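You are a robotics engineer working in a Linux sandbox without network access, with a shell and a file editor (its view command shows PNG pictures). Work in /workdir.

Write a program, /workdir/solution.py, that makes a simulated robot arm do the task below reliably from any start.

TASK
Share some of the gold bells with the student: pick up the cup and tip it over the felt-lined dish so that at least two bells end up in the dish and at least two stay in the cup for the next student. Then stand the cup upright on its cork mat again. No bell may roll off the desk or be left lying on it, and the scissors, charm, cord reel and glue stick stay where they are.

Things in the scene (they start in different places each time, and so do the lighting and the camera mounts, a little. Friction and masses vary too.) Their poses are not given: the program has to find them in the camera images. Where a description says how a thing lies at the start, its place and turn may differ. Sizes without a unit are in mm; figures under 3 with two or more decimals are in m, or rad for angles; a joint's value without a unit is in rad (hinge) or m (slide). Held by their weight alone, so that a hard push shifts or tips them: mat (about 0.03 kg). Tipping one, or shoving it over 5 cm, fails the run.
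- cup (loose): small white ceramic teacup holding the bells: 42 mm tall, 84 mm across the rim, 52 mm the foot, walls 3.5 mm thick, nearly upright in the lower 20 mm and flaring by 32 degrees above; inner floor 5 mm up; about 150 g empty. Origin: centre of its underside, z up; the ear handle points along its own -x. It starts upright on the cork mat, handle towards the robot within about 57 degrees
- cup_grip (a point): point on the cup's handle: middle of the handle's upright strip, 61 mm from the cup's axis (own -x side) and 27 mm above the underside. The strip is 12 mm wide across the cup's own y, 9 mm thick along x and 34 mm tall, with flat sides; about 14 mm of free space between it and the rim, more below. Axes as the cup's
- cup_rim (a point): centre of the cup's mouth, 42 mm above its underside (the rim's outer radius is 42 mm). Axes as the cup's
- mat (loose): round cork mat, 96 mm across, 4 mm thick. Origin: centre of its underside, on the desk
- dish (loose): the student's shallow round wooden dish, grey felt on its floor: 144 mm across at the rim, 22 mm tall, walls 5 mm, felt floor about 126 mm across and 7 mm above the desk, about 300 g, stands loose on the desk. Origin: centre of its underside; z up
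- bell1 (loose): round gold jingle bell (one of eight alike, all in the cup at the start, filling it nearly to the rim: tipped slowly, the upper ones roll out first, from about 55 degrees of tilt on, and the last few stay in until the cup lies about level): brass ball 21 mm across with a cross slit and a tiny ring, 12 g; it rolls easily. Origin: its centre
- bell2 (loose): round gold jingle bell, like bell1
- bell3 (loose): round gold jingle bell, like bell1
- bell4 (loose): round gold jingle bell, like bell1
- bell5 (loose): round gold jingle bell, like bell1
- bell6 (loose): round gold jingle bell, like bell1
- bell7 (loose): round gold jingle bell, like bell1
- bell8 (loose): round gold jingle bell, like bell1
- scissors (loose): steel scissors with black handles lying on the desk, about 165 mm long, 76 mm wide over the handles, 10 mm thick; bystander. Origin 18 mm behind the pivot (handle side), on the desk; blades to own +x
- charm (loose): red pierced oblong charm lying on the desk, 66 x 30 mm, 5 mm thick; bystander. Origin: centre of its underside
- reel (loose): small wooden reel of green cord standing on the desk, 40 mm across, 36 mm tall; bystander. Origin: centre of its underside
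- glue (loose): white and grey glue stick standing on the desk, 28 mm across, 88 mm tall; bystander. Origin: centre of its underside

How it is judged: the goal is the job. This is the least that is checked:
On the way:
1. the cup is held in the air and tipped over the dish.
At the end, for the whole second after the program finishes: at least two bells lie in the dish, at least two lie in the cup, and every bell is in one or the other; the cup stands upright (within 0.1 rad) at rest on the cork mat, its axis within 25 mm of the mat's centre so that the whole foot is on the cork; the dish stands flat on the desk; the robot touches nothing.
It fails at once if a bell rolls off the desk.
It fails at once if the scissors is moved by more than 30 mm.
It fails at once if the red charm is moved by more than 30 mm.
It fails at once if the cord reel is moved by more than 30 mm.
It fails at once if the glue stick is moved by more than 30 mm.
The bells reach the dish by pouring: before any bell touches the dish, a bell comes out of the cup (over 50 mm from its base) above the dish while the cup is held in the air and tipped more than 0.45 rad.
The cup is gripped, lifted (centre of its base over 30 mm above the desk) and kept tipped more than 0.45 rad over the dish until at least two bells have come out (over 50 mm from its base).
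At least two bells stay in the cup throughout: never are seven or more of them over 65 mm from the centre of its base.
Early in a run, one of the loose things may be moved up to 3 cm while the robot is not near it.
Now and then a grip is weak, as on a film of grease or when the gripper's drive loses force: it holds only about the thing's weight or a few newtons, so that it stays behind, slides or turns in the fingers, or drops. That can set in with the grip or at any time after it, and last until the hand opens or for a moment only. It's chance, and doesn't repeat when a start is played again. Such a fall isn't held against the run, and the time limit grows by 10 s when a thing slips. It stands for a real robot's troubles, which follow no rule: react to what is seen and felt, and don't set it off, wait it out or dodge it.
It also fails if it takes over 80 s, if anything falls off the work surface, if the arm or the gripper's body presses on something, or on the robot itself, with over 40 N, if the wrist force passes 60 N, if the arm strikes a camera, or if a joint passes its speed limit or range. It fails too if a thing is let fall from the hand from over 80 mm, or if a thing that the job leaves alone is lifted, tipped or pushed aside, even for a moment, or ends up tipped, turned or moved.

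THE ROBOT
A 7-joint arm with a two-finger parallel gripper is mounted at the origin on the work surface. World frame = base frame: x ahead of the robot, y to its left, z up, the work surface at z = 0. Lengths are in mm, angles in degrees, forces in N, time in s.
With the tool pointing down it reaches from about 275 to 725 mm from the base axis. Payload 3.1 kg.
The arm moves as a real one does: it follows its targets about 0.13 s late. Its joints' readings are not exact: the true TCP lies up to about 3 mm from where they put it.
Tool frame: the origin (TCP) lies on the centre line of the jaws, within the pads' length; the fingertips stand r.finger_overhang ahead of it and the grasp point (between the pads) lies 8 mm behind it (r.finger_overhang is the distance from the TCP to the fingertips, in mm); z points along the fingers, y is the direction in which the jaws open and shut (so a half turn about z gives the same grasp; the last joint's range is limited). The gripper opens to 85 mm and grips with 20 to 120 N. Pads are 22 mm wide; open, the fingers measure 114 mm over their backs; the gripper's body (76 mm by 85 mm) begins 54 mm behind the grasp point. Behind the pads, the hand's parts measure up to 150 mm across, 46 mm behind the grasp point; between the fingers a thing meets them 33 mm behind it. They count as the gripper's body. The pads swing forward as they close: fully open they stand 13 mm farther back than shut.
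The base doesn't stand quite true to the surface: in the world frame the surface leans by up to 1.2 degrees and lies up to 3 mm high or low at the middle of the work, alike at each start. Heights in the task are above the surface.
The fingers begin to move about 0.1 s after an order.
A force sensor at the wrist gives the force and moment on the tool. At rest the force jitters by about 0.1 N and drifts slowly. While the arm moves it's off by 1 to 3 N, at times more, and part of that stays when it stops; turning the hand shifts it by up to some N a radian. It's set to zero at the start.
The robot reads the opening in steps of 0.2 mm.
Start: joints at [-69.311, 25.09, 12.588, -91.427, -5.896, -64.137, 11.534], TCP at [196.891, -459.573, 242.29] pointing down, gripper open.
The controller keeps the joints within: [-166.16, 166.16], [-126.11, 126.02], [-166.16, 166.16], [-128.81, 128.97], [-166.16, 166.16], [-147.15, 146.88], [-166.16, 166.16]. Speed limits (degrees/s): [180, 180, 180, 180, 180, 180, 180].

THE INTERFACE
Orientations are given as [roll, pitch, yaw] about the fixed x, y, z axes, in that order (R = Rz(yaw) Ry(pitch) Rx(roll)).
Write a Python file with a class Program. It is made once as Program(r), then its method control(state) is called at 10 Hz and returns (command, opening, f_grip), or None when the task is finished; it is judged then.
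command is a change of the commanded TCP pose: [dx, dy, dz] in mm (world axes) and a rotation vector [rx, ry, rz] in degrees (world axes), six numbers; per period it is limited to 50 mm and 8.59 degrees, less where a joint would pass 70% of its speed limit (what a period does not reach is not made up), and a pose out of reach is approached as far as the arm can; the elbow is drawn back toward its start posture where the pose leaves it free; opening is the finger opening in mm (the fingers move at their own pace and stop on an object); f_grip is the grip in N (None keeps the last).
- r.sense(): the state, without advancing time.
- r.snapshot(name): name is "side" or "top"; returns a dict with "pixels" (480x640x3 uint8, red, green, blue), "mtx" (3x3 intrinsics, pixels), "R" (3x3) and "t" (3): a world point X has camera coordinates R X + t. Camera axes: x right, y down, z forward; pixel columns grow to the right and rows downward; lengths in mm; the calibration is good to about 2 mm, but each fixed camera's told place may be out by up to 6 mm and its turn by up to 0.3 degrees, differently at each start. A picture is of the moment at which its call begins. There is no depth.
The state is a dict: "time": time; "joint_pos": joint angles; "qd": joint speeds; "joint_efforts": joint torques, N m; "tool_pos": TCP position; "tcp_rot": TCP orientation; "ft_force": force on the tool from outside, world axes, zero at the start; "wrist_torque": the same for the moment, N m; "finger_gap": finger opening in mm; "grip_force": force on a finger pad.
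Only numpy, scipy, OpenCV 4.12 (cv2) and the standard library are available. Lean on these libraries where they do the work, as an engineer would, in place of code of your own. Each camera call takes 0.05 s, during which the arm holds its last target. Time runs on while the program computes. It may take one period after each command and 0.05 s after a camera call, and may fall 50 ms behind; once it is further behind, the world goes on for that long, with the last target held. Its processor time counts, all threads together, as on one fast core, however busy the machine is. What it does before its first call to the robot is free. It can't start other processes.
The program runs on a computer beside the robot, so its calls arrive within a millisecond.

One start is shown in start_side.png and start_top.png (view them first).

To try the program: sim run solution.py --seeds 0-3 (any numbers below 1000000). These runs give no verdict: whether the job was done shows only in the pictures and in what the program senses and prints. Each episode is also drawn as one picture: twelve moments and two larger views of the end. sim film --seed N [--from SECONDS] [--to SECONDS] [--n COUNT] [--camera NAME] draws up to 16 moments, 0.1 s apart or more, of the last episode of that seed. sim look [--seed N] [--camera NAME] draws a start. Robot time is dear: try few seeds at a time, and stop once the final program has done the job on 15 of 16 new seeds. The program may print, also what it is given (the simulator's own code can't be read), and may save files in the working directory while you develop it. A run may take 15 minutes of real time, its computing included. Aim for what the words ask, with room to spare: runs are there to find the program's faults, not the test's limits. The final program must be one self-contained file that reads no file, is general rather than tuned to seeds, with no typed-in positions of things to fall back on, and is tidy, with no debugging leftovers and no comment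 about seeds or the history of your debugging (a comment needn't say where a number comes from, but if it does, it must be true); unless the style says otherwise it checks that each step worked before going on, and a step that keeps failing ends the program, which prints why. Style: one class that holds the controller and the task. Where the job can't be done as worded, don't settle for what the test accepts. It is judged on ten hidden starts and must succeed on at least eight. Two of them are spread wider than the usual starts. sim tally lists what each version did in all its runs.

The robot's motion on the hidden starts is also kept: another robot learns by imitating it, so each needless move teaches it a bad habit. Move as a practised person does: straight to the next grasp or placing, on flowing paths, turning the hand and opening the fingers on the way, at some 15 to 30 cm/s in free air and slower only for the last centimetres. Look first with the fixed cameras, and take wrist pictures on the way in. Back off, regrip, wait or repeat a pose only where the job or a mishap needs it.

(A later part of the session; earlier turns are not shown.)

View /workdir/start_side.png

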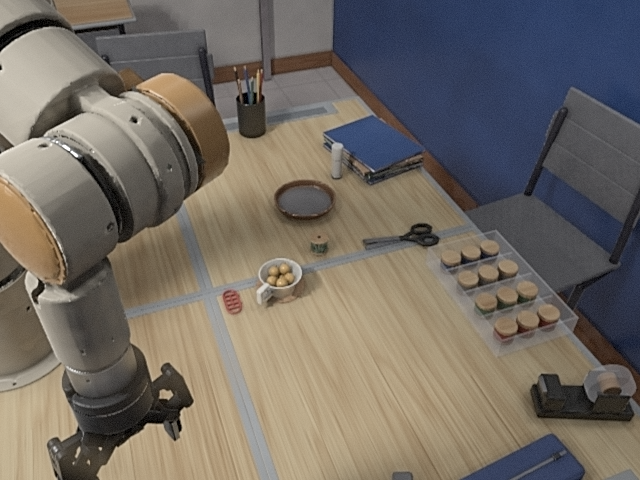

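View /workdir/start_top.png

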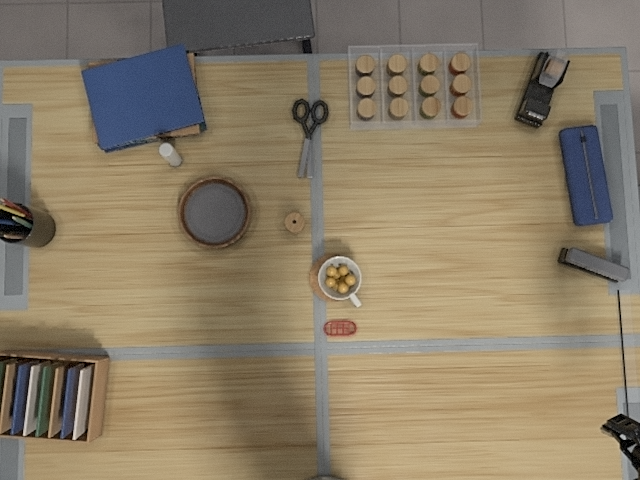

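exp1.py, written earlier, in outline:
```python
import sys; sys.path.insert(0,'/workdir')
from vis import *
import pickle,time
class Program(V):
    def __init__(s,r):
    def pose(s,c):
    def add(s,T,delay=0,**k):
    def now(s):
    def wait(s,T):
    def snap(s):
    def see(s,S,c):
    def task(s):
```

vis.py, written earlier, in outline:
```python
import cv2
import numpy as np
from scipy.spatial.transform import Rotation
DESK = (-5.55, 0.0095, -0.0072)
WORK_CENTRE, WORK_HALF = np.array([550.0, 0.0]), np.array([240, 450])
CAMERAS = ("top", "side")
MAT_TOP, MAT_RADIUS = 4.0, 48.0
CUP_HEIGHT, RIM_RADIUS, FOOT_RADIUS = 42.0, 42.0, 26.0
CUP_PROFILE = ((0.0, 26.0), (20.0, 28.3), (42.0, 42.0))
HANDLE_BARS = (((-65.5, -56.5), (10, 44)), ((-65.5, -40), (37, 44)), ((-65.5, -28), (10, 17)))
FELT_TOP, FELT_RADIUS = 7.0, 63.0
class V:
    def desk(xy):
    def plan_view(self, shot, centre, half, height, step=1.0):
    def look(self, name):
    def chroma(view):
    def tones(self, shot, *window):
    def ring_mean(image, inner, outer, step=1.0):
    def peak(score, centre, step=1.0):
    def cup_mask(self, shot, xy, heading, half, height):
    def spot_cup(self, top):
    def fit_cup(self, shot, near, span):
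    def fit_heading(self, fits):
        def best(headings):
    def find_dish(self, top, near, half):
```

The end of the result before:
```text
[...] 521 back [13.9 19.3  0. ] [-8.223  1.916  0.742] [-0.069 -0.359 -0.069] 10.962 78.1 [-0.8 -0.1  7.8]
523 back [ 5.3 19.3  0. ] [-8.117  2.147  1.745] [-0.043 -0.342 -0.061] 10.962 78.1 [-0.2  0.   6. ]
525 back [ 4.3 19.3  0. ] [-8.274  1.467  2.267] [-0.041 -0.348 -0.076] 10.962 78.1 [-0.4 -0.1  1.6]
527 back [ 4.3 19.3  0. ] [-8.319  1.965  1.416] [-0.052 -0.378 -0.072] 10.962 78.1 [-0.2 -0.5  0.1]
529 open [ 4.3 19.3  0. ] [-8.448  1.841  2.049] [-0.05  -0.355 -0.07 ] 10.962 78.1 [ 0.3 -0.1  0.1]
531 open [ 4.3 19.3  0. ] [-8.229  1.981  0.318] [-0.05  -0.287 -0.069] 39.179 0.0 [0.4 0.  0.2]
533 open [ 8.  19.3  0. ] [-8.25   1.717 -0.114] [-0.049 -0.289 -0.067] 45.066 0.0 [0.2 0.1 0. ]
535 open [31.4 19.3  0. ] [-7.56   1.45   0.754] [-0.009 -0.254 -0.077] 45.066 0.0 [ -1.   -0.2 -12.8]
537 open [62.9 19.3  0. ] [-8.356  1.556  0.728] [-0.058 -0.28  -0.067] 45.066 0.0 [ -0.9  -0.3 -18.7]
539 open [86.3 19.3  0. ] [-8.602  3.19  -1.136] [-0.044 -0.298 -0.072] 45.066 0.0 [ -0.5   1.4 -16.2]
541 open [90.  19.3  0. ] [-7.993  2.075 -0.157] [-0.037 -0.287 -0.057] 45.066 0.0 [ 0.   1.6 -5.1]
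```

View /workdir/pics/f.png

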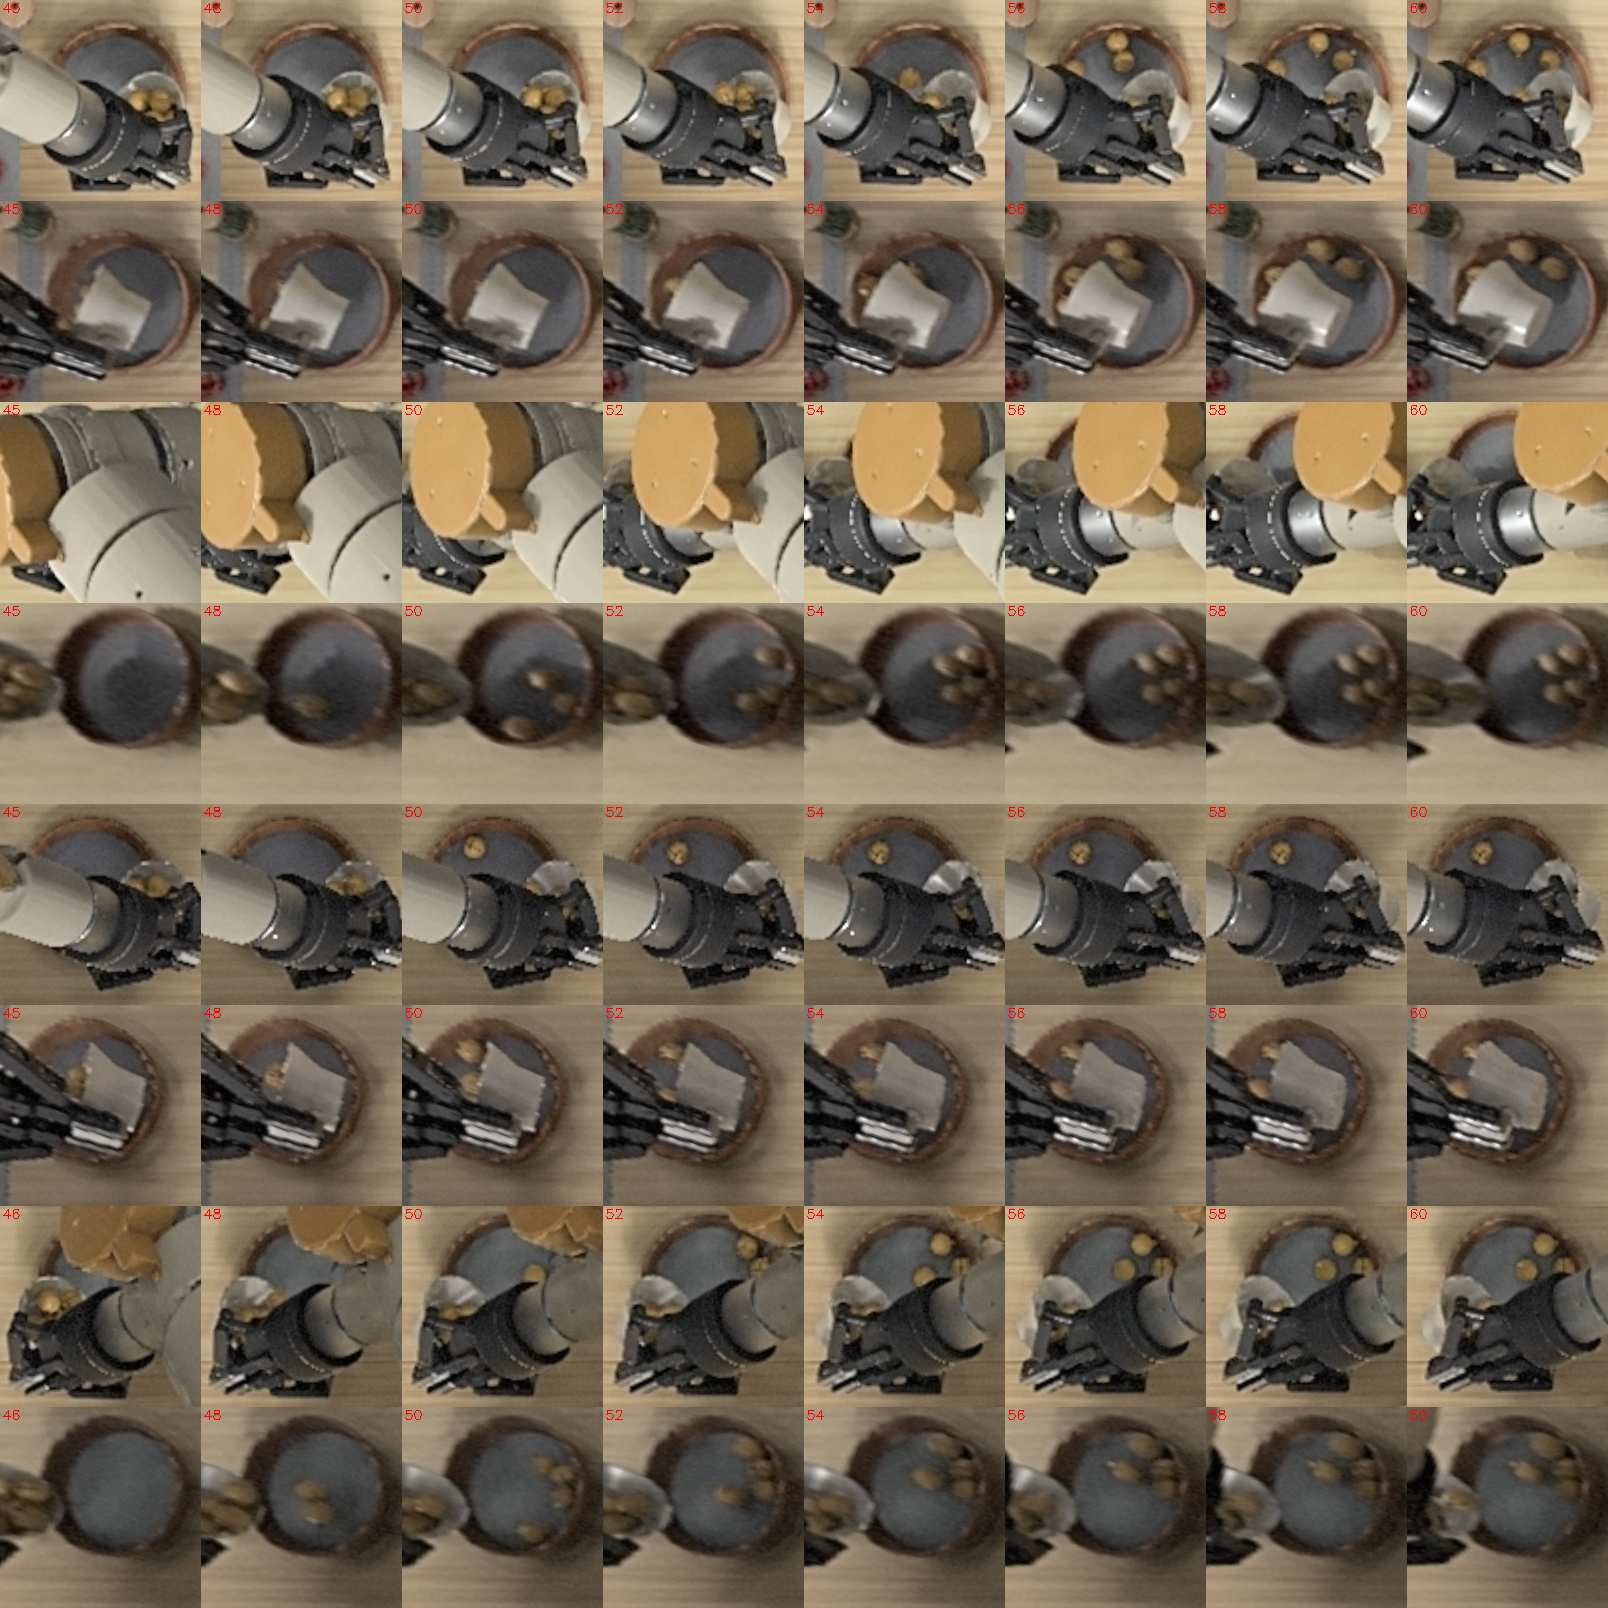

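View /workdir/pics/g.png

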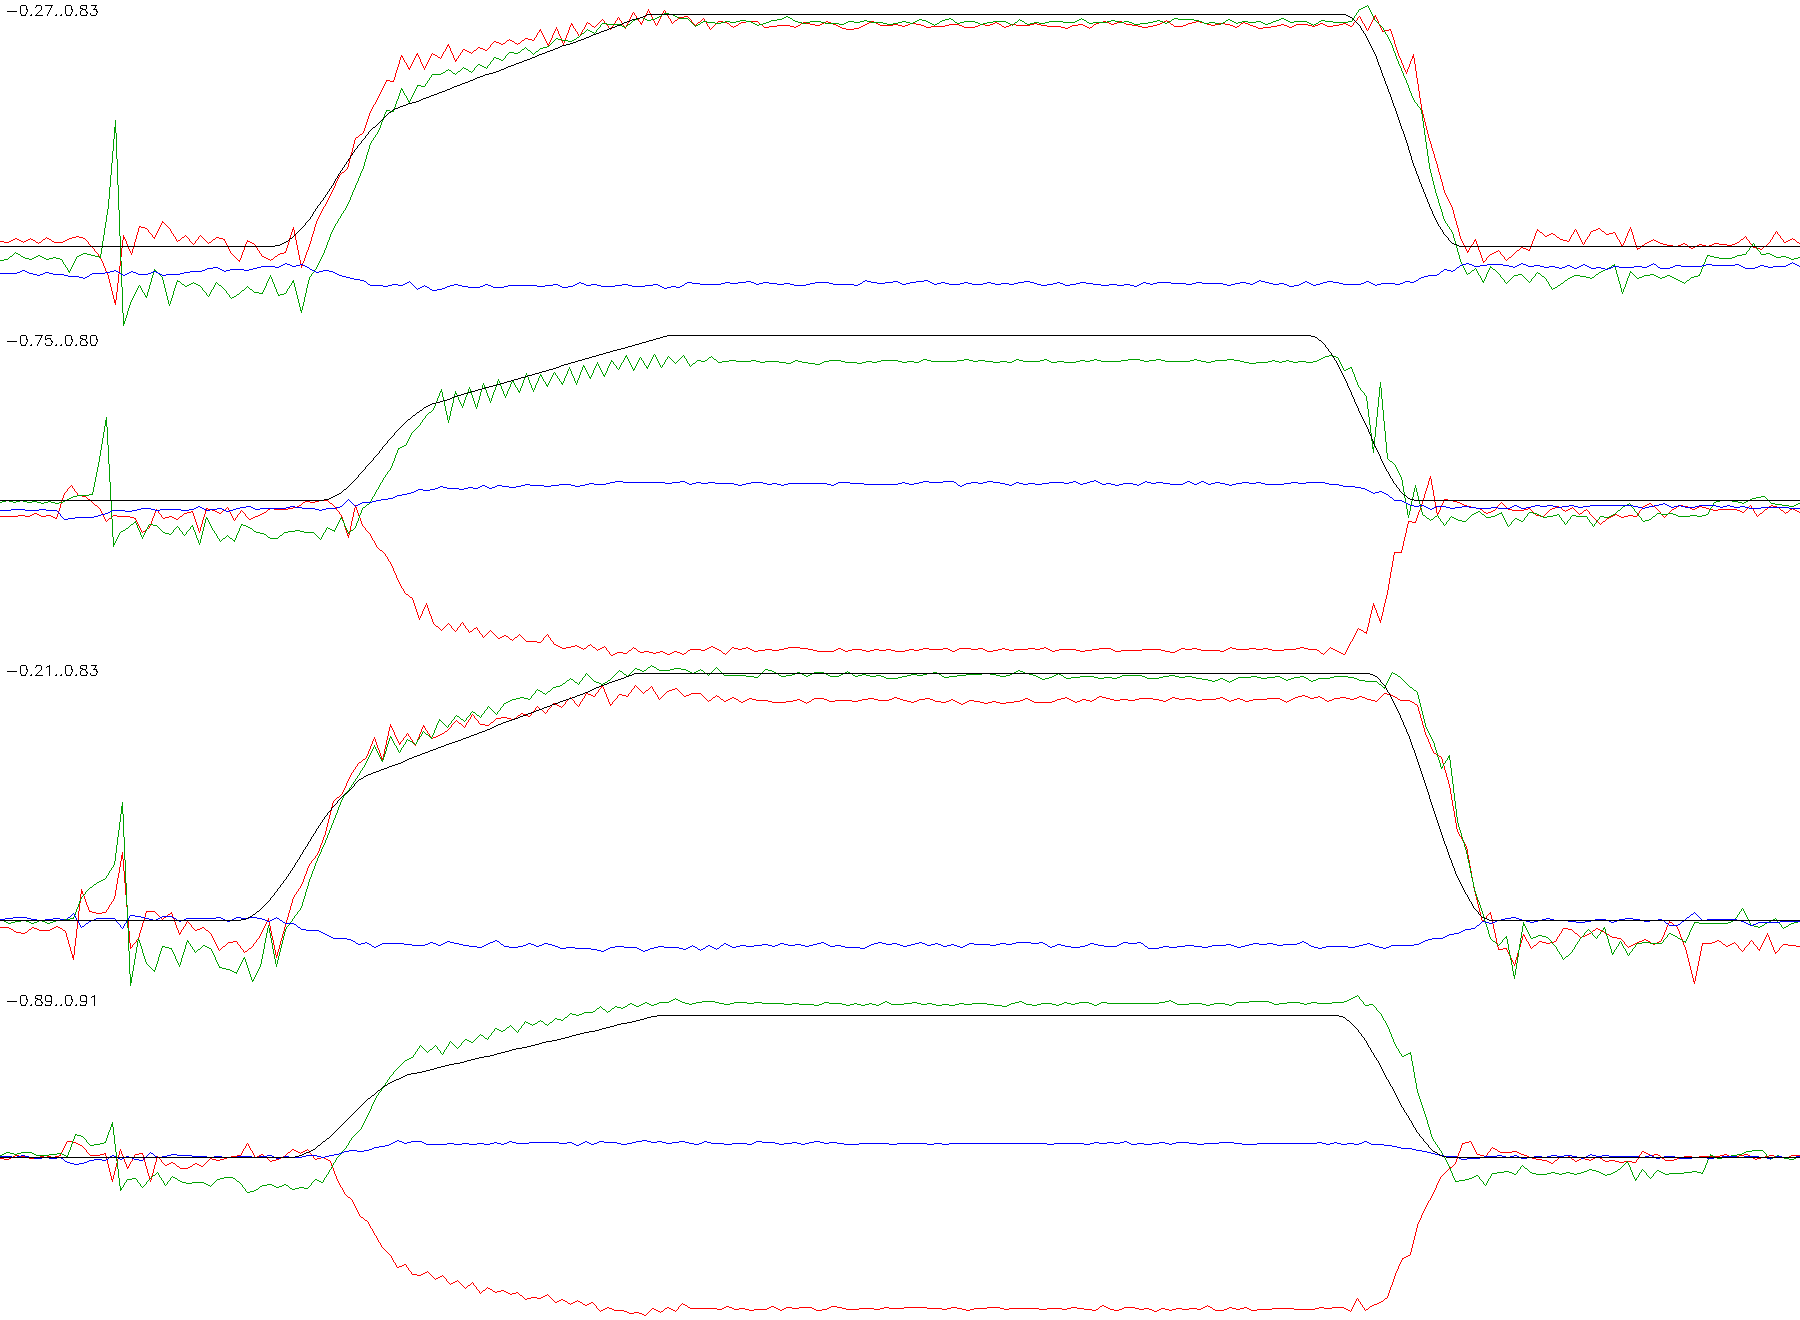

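```bash
cd /workdir; cat > exp2.py <<'E'
import sys; sys.path.insert(0,'/workdir')
from exp1 import *
import exp1
class Program(exp1.Program):
    def task(s):
        S=s.snap();c,_=s.spot_cup(S[0]);xy,h,F=s.see(S,c)
        h0=s.st['tcp_rot'][2];R0=Rotation.from_euler('z',h0,degrees=True);p=START-R0.apply(GRIP)
        s.goal=np.array([p[0],p[1],p[2]-s.desk(p),h0,0]);s.cmd=s.pose(s.goal)
        T=.7+np.linalg.norm(xy-p[:2])/330;s.opening=44;s.tag='app'
        s.add(T,xy=xy,h=h);s.add(T,z=70)
        for i in range(int(T*10/3)+2):
            yield from s.wait(.3);s.snap()
E
mkdir -p old; mv data/e1_* old/; sim run exp2.py --seeds 4-15 | grep -v peaks | tr '\n' ' ' | cut -c1-900
cat > t3.py <<'E'
from vis import *
import pickle,glob
np.set_printoptions(precision=0,suppress=True,linewidth=200)
class R:
    def __init__(s,d):s.d=d
    def snapshot(s,n):return s.d[n]
rows=[]
for f in sorted(glob.glob('data/e1_*')):
    log,pics=pickle.load(open(f,'rb'));p=V();p.r=R(dict(zip(CAMERAS,pics[0][3])));p.wood={};S=[p.look(n) for n in CAMERAS]
    c,_=p.spot_cup(S[0]);F0=[p.fit_cup(s,c,22) for s in S];print(f,c,[round(x[1],2) for x in F0]);end=pics[-1][2];row=[]
    for t,tag,cur,S in pics[1:]:
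        F=[p.fit_cup(s,f0[0],36) for s,f0 in zip(S,F0)];P=[l for l in log if l[0]['time']>=t-.11][0][0]['tool_pos']
        print('  t%.1f d%.0f'%(t,np.linalg.norm(P[:2]-log[-1][3][:2])),*['%s %.2f'%(a[0]-b[0],a[1]/b[1]) for a,b in zip(F,F0)],end=';')
    print()
    for t,tag,cur,S in pics[-7:]:
        row+=[p.plan_view(s,c,100,46,1.6).clip(0,255).astype(np.uint8)[::-1,::-1,::-1] for s in S]
    rows.append(np.hstack(row))
cv2.imwrite('pics/f.png',np.vstack(rows))
E
python3 t3.py
```

View /workdir/pics/f.png

```text
seed 4: ran (5.8 s)   printed:     file 43035 seed 5: ran (5.0 s)   printed:     file 43933 seed 6: ran (5.8 s)   printed:     file 46648 seed 7: ran (4.6 s)   printed:     file 42621 seed 8: ran (6.2 s)   printed:     file 46129 seed 9: ran (5.0 s)   printed:     file 43965 seed 10: ran (6.2 s)   printed:     file 46605 seed 11: ran (5.8 s)   printed:     file 43621 seed 12: ran (5.0 s)   printed:     file 44895 seed 13: ran (4.6 s)   printed:     file 46356 seed 14: ran (4.6 s)   printed:     file 46048 seed 15: ran (5.8 s)   printed:     file 43670 seed 4 drawn, picture: /workdir/pics/film_47_4.png seed 5 drawn, picture: /workdir/pics/film_47_5.png seed 6 drawn, picture: /workdir/pics/film_47_6.png seed 7 drawn, picture: /workdir/pics/film_47_7.png seed 8 drawn, picture: /workdir/pics/film_47_8.png seed 9 drawn, picture: /workdir/pics/film_47_9.png seed 10 drawn, picture: /workdir/pic
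data/e1_42621.pkl [ 490. -228.] [0.68, 0.42]
  t0.4 d342 [0. 0.] 1.00 [0. 0.] 1.00;  t0.8 d307 [0. 0.] 1.00 [0. 0.] 1.00;  t1.2 d243 [0. 0.] 1.00 [0. 0.] 1.00;  t1.6 d165 [0. 0.] 1.00 [0. 0.] 1.00;  t2.0 d87 [0. 0.] 0.73 [0. 0.] 0.96;  t2.4 d27 [ 0. -1.] 0.44 [0. 0.] 0.89;  t2.8 d0 [0. 5.] 0.37 [0. 0.] 0.93;  t3.2 d0 [0. 4.] 0.40 [0. 0.] 0.93;
data/e1_43035.pkl [493. 168.] [0.7, 0.33]
  t0.4 d661 [0. 0.] 1.00 [0. 0.] 1.00;  t0.8 d632 [0. 0.] 1.00 [0. 0.] 0.92;  t1.2 d572 [0. 0.] 1.00 [0. 0.] 0.91;  t1.6 d490 [0. 0.] 0.99 [0. 0.] 0.86;  t2.0 d392 [0. 0.] 1.01 [0. 0.] 0.82;  t2.4 d289 [0. 0.] 1.02 [0. 0.] 0.86;  t2.8 d195 [0. 0.] 1.01 [0. 0.] 0.86;  t3.2 d109 [0. 0.] 0.94 [0. 0.] 0.83;  t3.6 d43 [0. 0.] 0.76 [0. 0.] 0.70;  t4.0 d5 [0. 0.] 0.84 [-1.  0.] 0.73;  t4.4 d0 [0. 0.] 0.84 [0. 1.] 0.69;
data/e1_43621.pkl [586.  63.] [0.71, 0.25]
  t0.4 d605 [0. 0.] 0.99 [0. 0.] 1.02;  t0.8 d575 [0. 0.] 0.99 [0. 0.] 1.03;  t1.2 d516 [0. 0.] 1.00 [0. 0.] 1.02;  t1.6 d435 [0. 0.] 0.99 [0. 0.] 1.00;  t2.0 d343 [0. 0.] 0.98 [0. 0.] 1.01;  t2.4 d247 [0. 0.] 0.98 [0. 0.] 1.00;  t2.8 d157 [0. 0.] 0.99 [0. 0.] 1.01;  t3.2 d78 [0. 0.] 0.64 [ 0. -1.] 0.69;  t3.6 d23 [5. 1.] 0.34 [ 0. -1.] 0.53;  t4.0 d1 [14. 15.] 0.27 [ 0. -1.] 0.52;  t4.4 d0 [14. 14.] 0.27 [ 0. -1.] 0.51;
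data/e1_43670.pkl [544. 132.] [0.62, 0.24]
  t0.4 d648 [0. 0.] 0.99 [ 0. -1.] 0.99;  t0.8 d619 [0. 0.] 1.00 [ 0. -1.] 0.99;  t1.2 d558 [0. 0.] 0.99 [ 0. -1.] 0.98;  t1.6 d476 [0. 0.] 1.00 [ 0. -1.] 1.00;  t2.0 d380 [0. 0.] 0.99 [ 0. -1.] 1.00;  t2.4 d280 [0. 0.] 0.99 [ 0. -1.] 0.98;  t2.8 d185 [0. 0.] 0.99 [0. 0.] 0.97;  t3.2 d100 [ 0. -1.] 0.77 [ 0. -1.] 0.94;  t3.6 d37 [0. 0.] 0.58 [-1.  0.] 0.93;  t4.0 d2 [0. 0.] 0.54 [0. 0.] 0.76;  t4.4 d0 [0. 0.] 0.54 [0. 0.] 0.76;
data/e1_43933.pkl [ 541. -159.] [0.7, 0.37]
  t0.4 d421 [0. 0.] 1.00 [0. 0.] 1.00;  t0.8 d387 [0. 0.] 1.00 [0. 0.] 0.99;  t1.2 d324 [0. 0.] 1.00 [0. 0.] 0.99;  t1.6 d242 [0. 0.] 1.00 [0. 0.] 1.00;  t2.0 d156 [0. 0.] 1.00 [0. 0.] 1.00;  t2.4 d79 [-1. -1.] 0.66 [0. 0.] 1.00;  t2.8 d22 [-1. -2.] 0.40 [-1.  0.] 0.96;  t3.2 d1 [0. 2.] 0.34 [-1.  0.] 0.96;  t3.6 d0 [-1.  1.] 0.33 [-1.  0.] 0.95;
data/e1_43965.pkl [ 622. -234.] [0.69, 0.33]
  t0.4 d487 [0. 0.] 1.00 [0. 0.] 0.97;  t0.8 d448 [0. 0.] 0.98 [0. 0.] 0.98;  t1.2 d376 [0. 0.] 0.97 [0. 0.] 0.96;  t1.6 d283 [0. 0.] 0.96 [0. 0.] 0.96;  t2.0 d184 [-1.  0.] 0.52 [0. 0.] 0.94;  t2.4 d93 [ 36. -35.] 0.22 [0. 0.] 0.94;  t2.8 d28 [-4. 17.] 0.12 [0. 0.] 0.95;  t3.2 d1 [30. 28.] 0.12 [0. 0.] 0.99;  t3.6 d0 [10. 30.] 0.13 [0. 0.] 0.98;
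data/e1_44895.pkl [ 481. -120.] [0.69, 0.32]
  t0.4 d424 [0. 0.] 1.00 [0. 0.] 1.00;  t0.8 d390 [0. 0.] 1.00 [0. 0.] 1.00;  t1.2 d324 [0. 0.] 1.00 [0. 0.] 0.99;  t1.6 d239 [0. 0.] 1.00 [0. 0.] 1.00;  t2.0 d151 [0. 0.] 0.99 [0. 0.] 1.00;  t2.4 d72 [0. 0.] 0.87 [0. 0.] 1.00;  t2.8 d17 [ 0. -1.] 0.57 [0. 0.] 1.00;  t3.2 d1 [0. 0.] 0.55 [0. 0.] 0.98;  t3.6 d0 [0. 0.] 0.53 [0. 0.] 0.99;
data/e1_46048.pkl [ 598. -249.] [0.67, 0.33]
  t0.4 d404 [0. 0.] 1.00 [0. 0.] 1.01;  t0.8 d371 [0. 0.] 1.01 [0. 0.] 1.00;  t1.2 d307 [0. 0.] 1.00 [0. 0.] 1.00;  t1.6 d227 [0. 0.] 0.98 [0. 0.] 0.99;  t2.0 d142 [0. 0.] 0.98 [0. 0.] 0.97;  t2.4 d65 [0. 0.] 0.37 [0. 0.] 0.93;  t2.8 d14 [ 16. -20.] 0.25 [-1.  0.] 0.78;  t3.2 d1 [ 23. -18.] 0.23 [0. 0.] 0.80;
data/e1_46129.pkl [568. 195.] [0.74, 0.19]
  t0.4 d773 [0. 0.] 0.98 [1. 1.] 1.01;  t0.8 d743 [0. 0.] 0.98 [1. 1.] 1.02;  t1.2 d679 [0. 0.] 0.99 [1. 0.] 1.26;  t1.6 d591 [0. 0.] 1.01 [ 0. -1.] 1.29;  t2.0 d487 [0. 0.] 1.02 [0. 0.] 1.40;  t2.4 d375 [0. 0.] 1.03 [0. 0.] 1.44;  t2.8 d266 [0. 0.] 1.02 [ 0. -1.] 1.40;  t3.2 d165 [-1.  0.] 0.71 [0. 0.] 1.48;  t3.6 d82 [-1.  0.] 0.70 [ 0. -1.] 1.32;  t4.0 d25 [-1.  0.] 0.86 [ 0. -1.] 1.37;  t4.4 d1 [-1.  0.] 0.89 [ 0. -1.] 1.41;  t4.8 d0 [0. 0.] 0.92 [ 0. -1.] 1.44;
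data/e1_46356.pkl [ 529. -192.] [0.68, 0.35]
  t0.4 d414 [0. 0.] 1.00 [0. 0.] 1.00;  t0.8 d377 [0. 0.] 0.99 [0. 0.] 0.98;  t1.2 d309 [0. 0.] 0.97 [0. 0.] 0.96;  t1.6 d222 [0. 0.] 0.94 [0. 0.] 0.95;  t2.0 d133 [0. 0.] 0.74 [0. 0.] 0.93;  t2.4 d57 [0. 0.] 0.40 [0. 0.] 0.90;  t2.8 d9 [ 0. -8.] 0.16 [0. 0.] 0.85;  t3.2 d1 [-7. 32.] 0.20 [0. 0.] 0.85;
data/e1_46605.pkl [586. 225.] [0.64, 0.27]
  t0.4 d756 [0. 0.] 1.00 [0. 0.] 1.00;  t0.8 d728 [0. 0.] 0.99 [0. 0.] 0.94;  t1.2 d670 [0. 0.] 0.99 [0. 0.] 0.84;  t1.6 d590 [0. 0.] 0.99 [-1.  0.] 0.78;  t2.0 d492 [0. 0.] 0.97 [-1. -1.] 0.81;  t2.4 d388 [0. 0.] 0.95 [0. 0.] 0.77;  t2.8 d286 [0. 0.] 0.95 [0. 0.] 0.82;  t3.2 d188 [0. 0.] 0.98 [0. 0.] 0.84;  t3.6 d105 [0. 1.] 0.68 [0. 0.] 0.77;  t4.0 d42 [-1.  1.] 0.61 [0. 1.] 0.78;  t4.4 d5 [0. 1.] 0.64 [0. 0.] 0.78;  t4.8 d0 [0. 1.] 0.62 [0. 0.] 0.78;
data/e1_46648.pkl [466. 129.] [0.64, 0.35]
  t0.4 d660 [0. 0.] 1.00 [0. 0.] 0.99;  t0.8 d629 [0. 0.] 1.00 [0. 0.] 1.00;  t1.2 d564 [0. 0.] 1.00 [0. 0.] 0.99;  t1.6 d476 [0. 0.] 0.99 [0. 0.] 0.99;  t2.0 d373 [0. 0.] 0.99 [0. 0.] 0.99;  t2.4 d265 [0. 0.] 0.98 [-1.  0.] 0.92;  t2.8 d169 [0. 0.] 0.95 [0. 0.] 0.87;  t3.2 d84 [0. 0.] 0.92 [0. 0.] 0.97;  t3.6 d26 [0. 0.] 0.79 [0. 0.] 1.03;  t4.0 d1 [0. 0.] 0.92 [0. 0.] 1.02;  t4.4 d0 [0. 0.] 0.91 [0. 0.] 1.03;
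```

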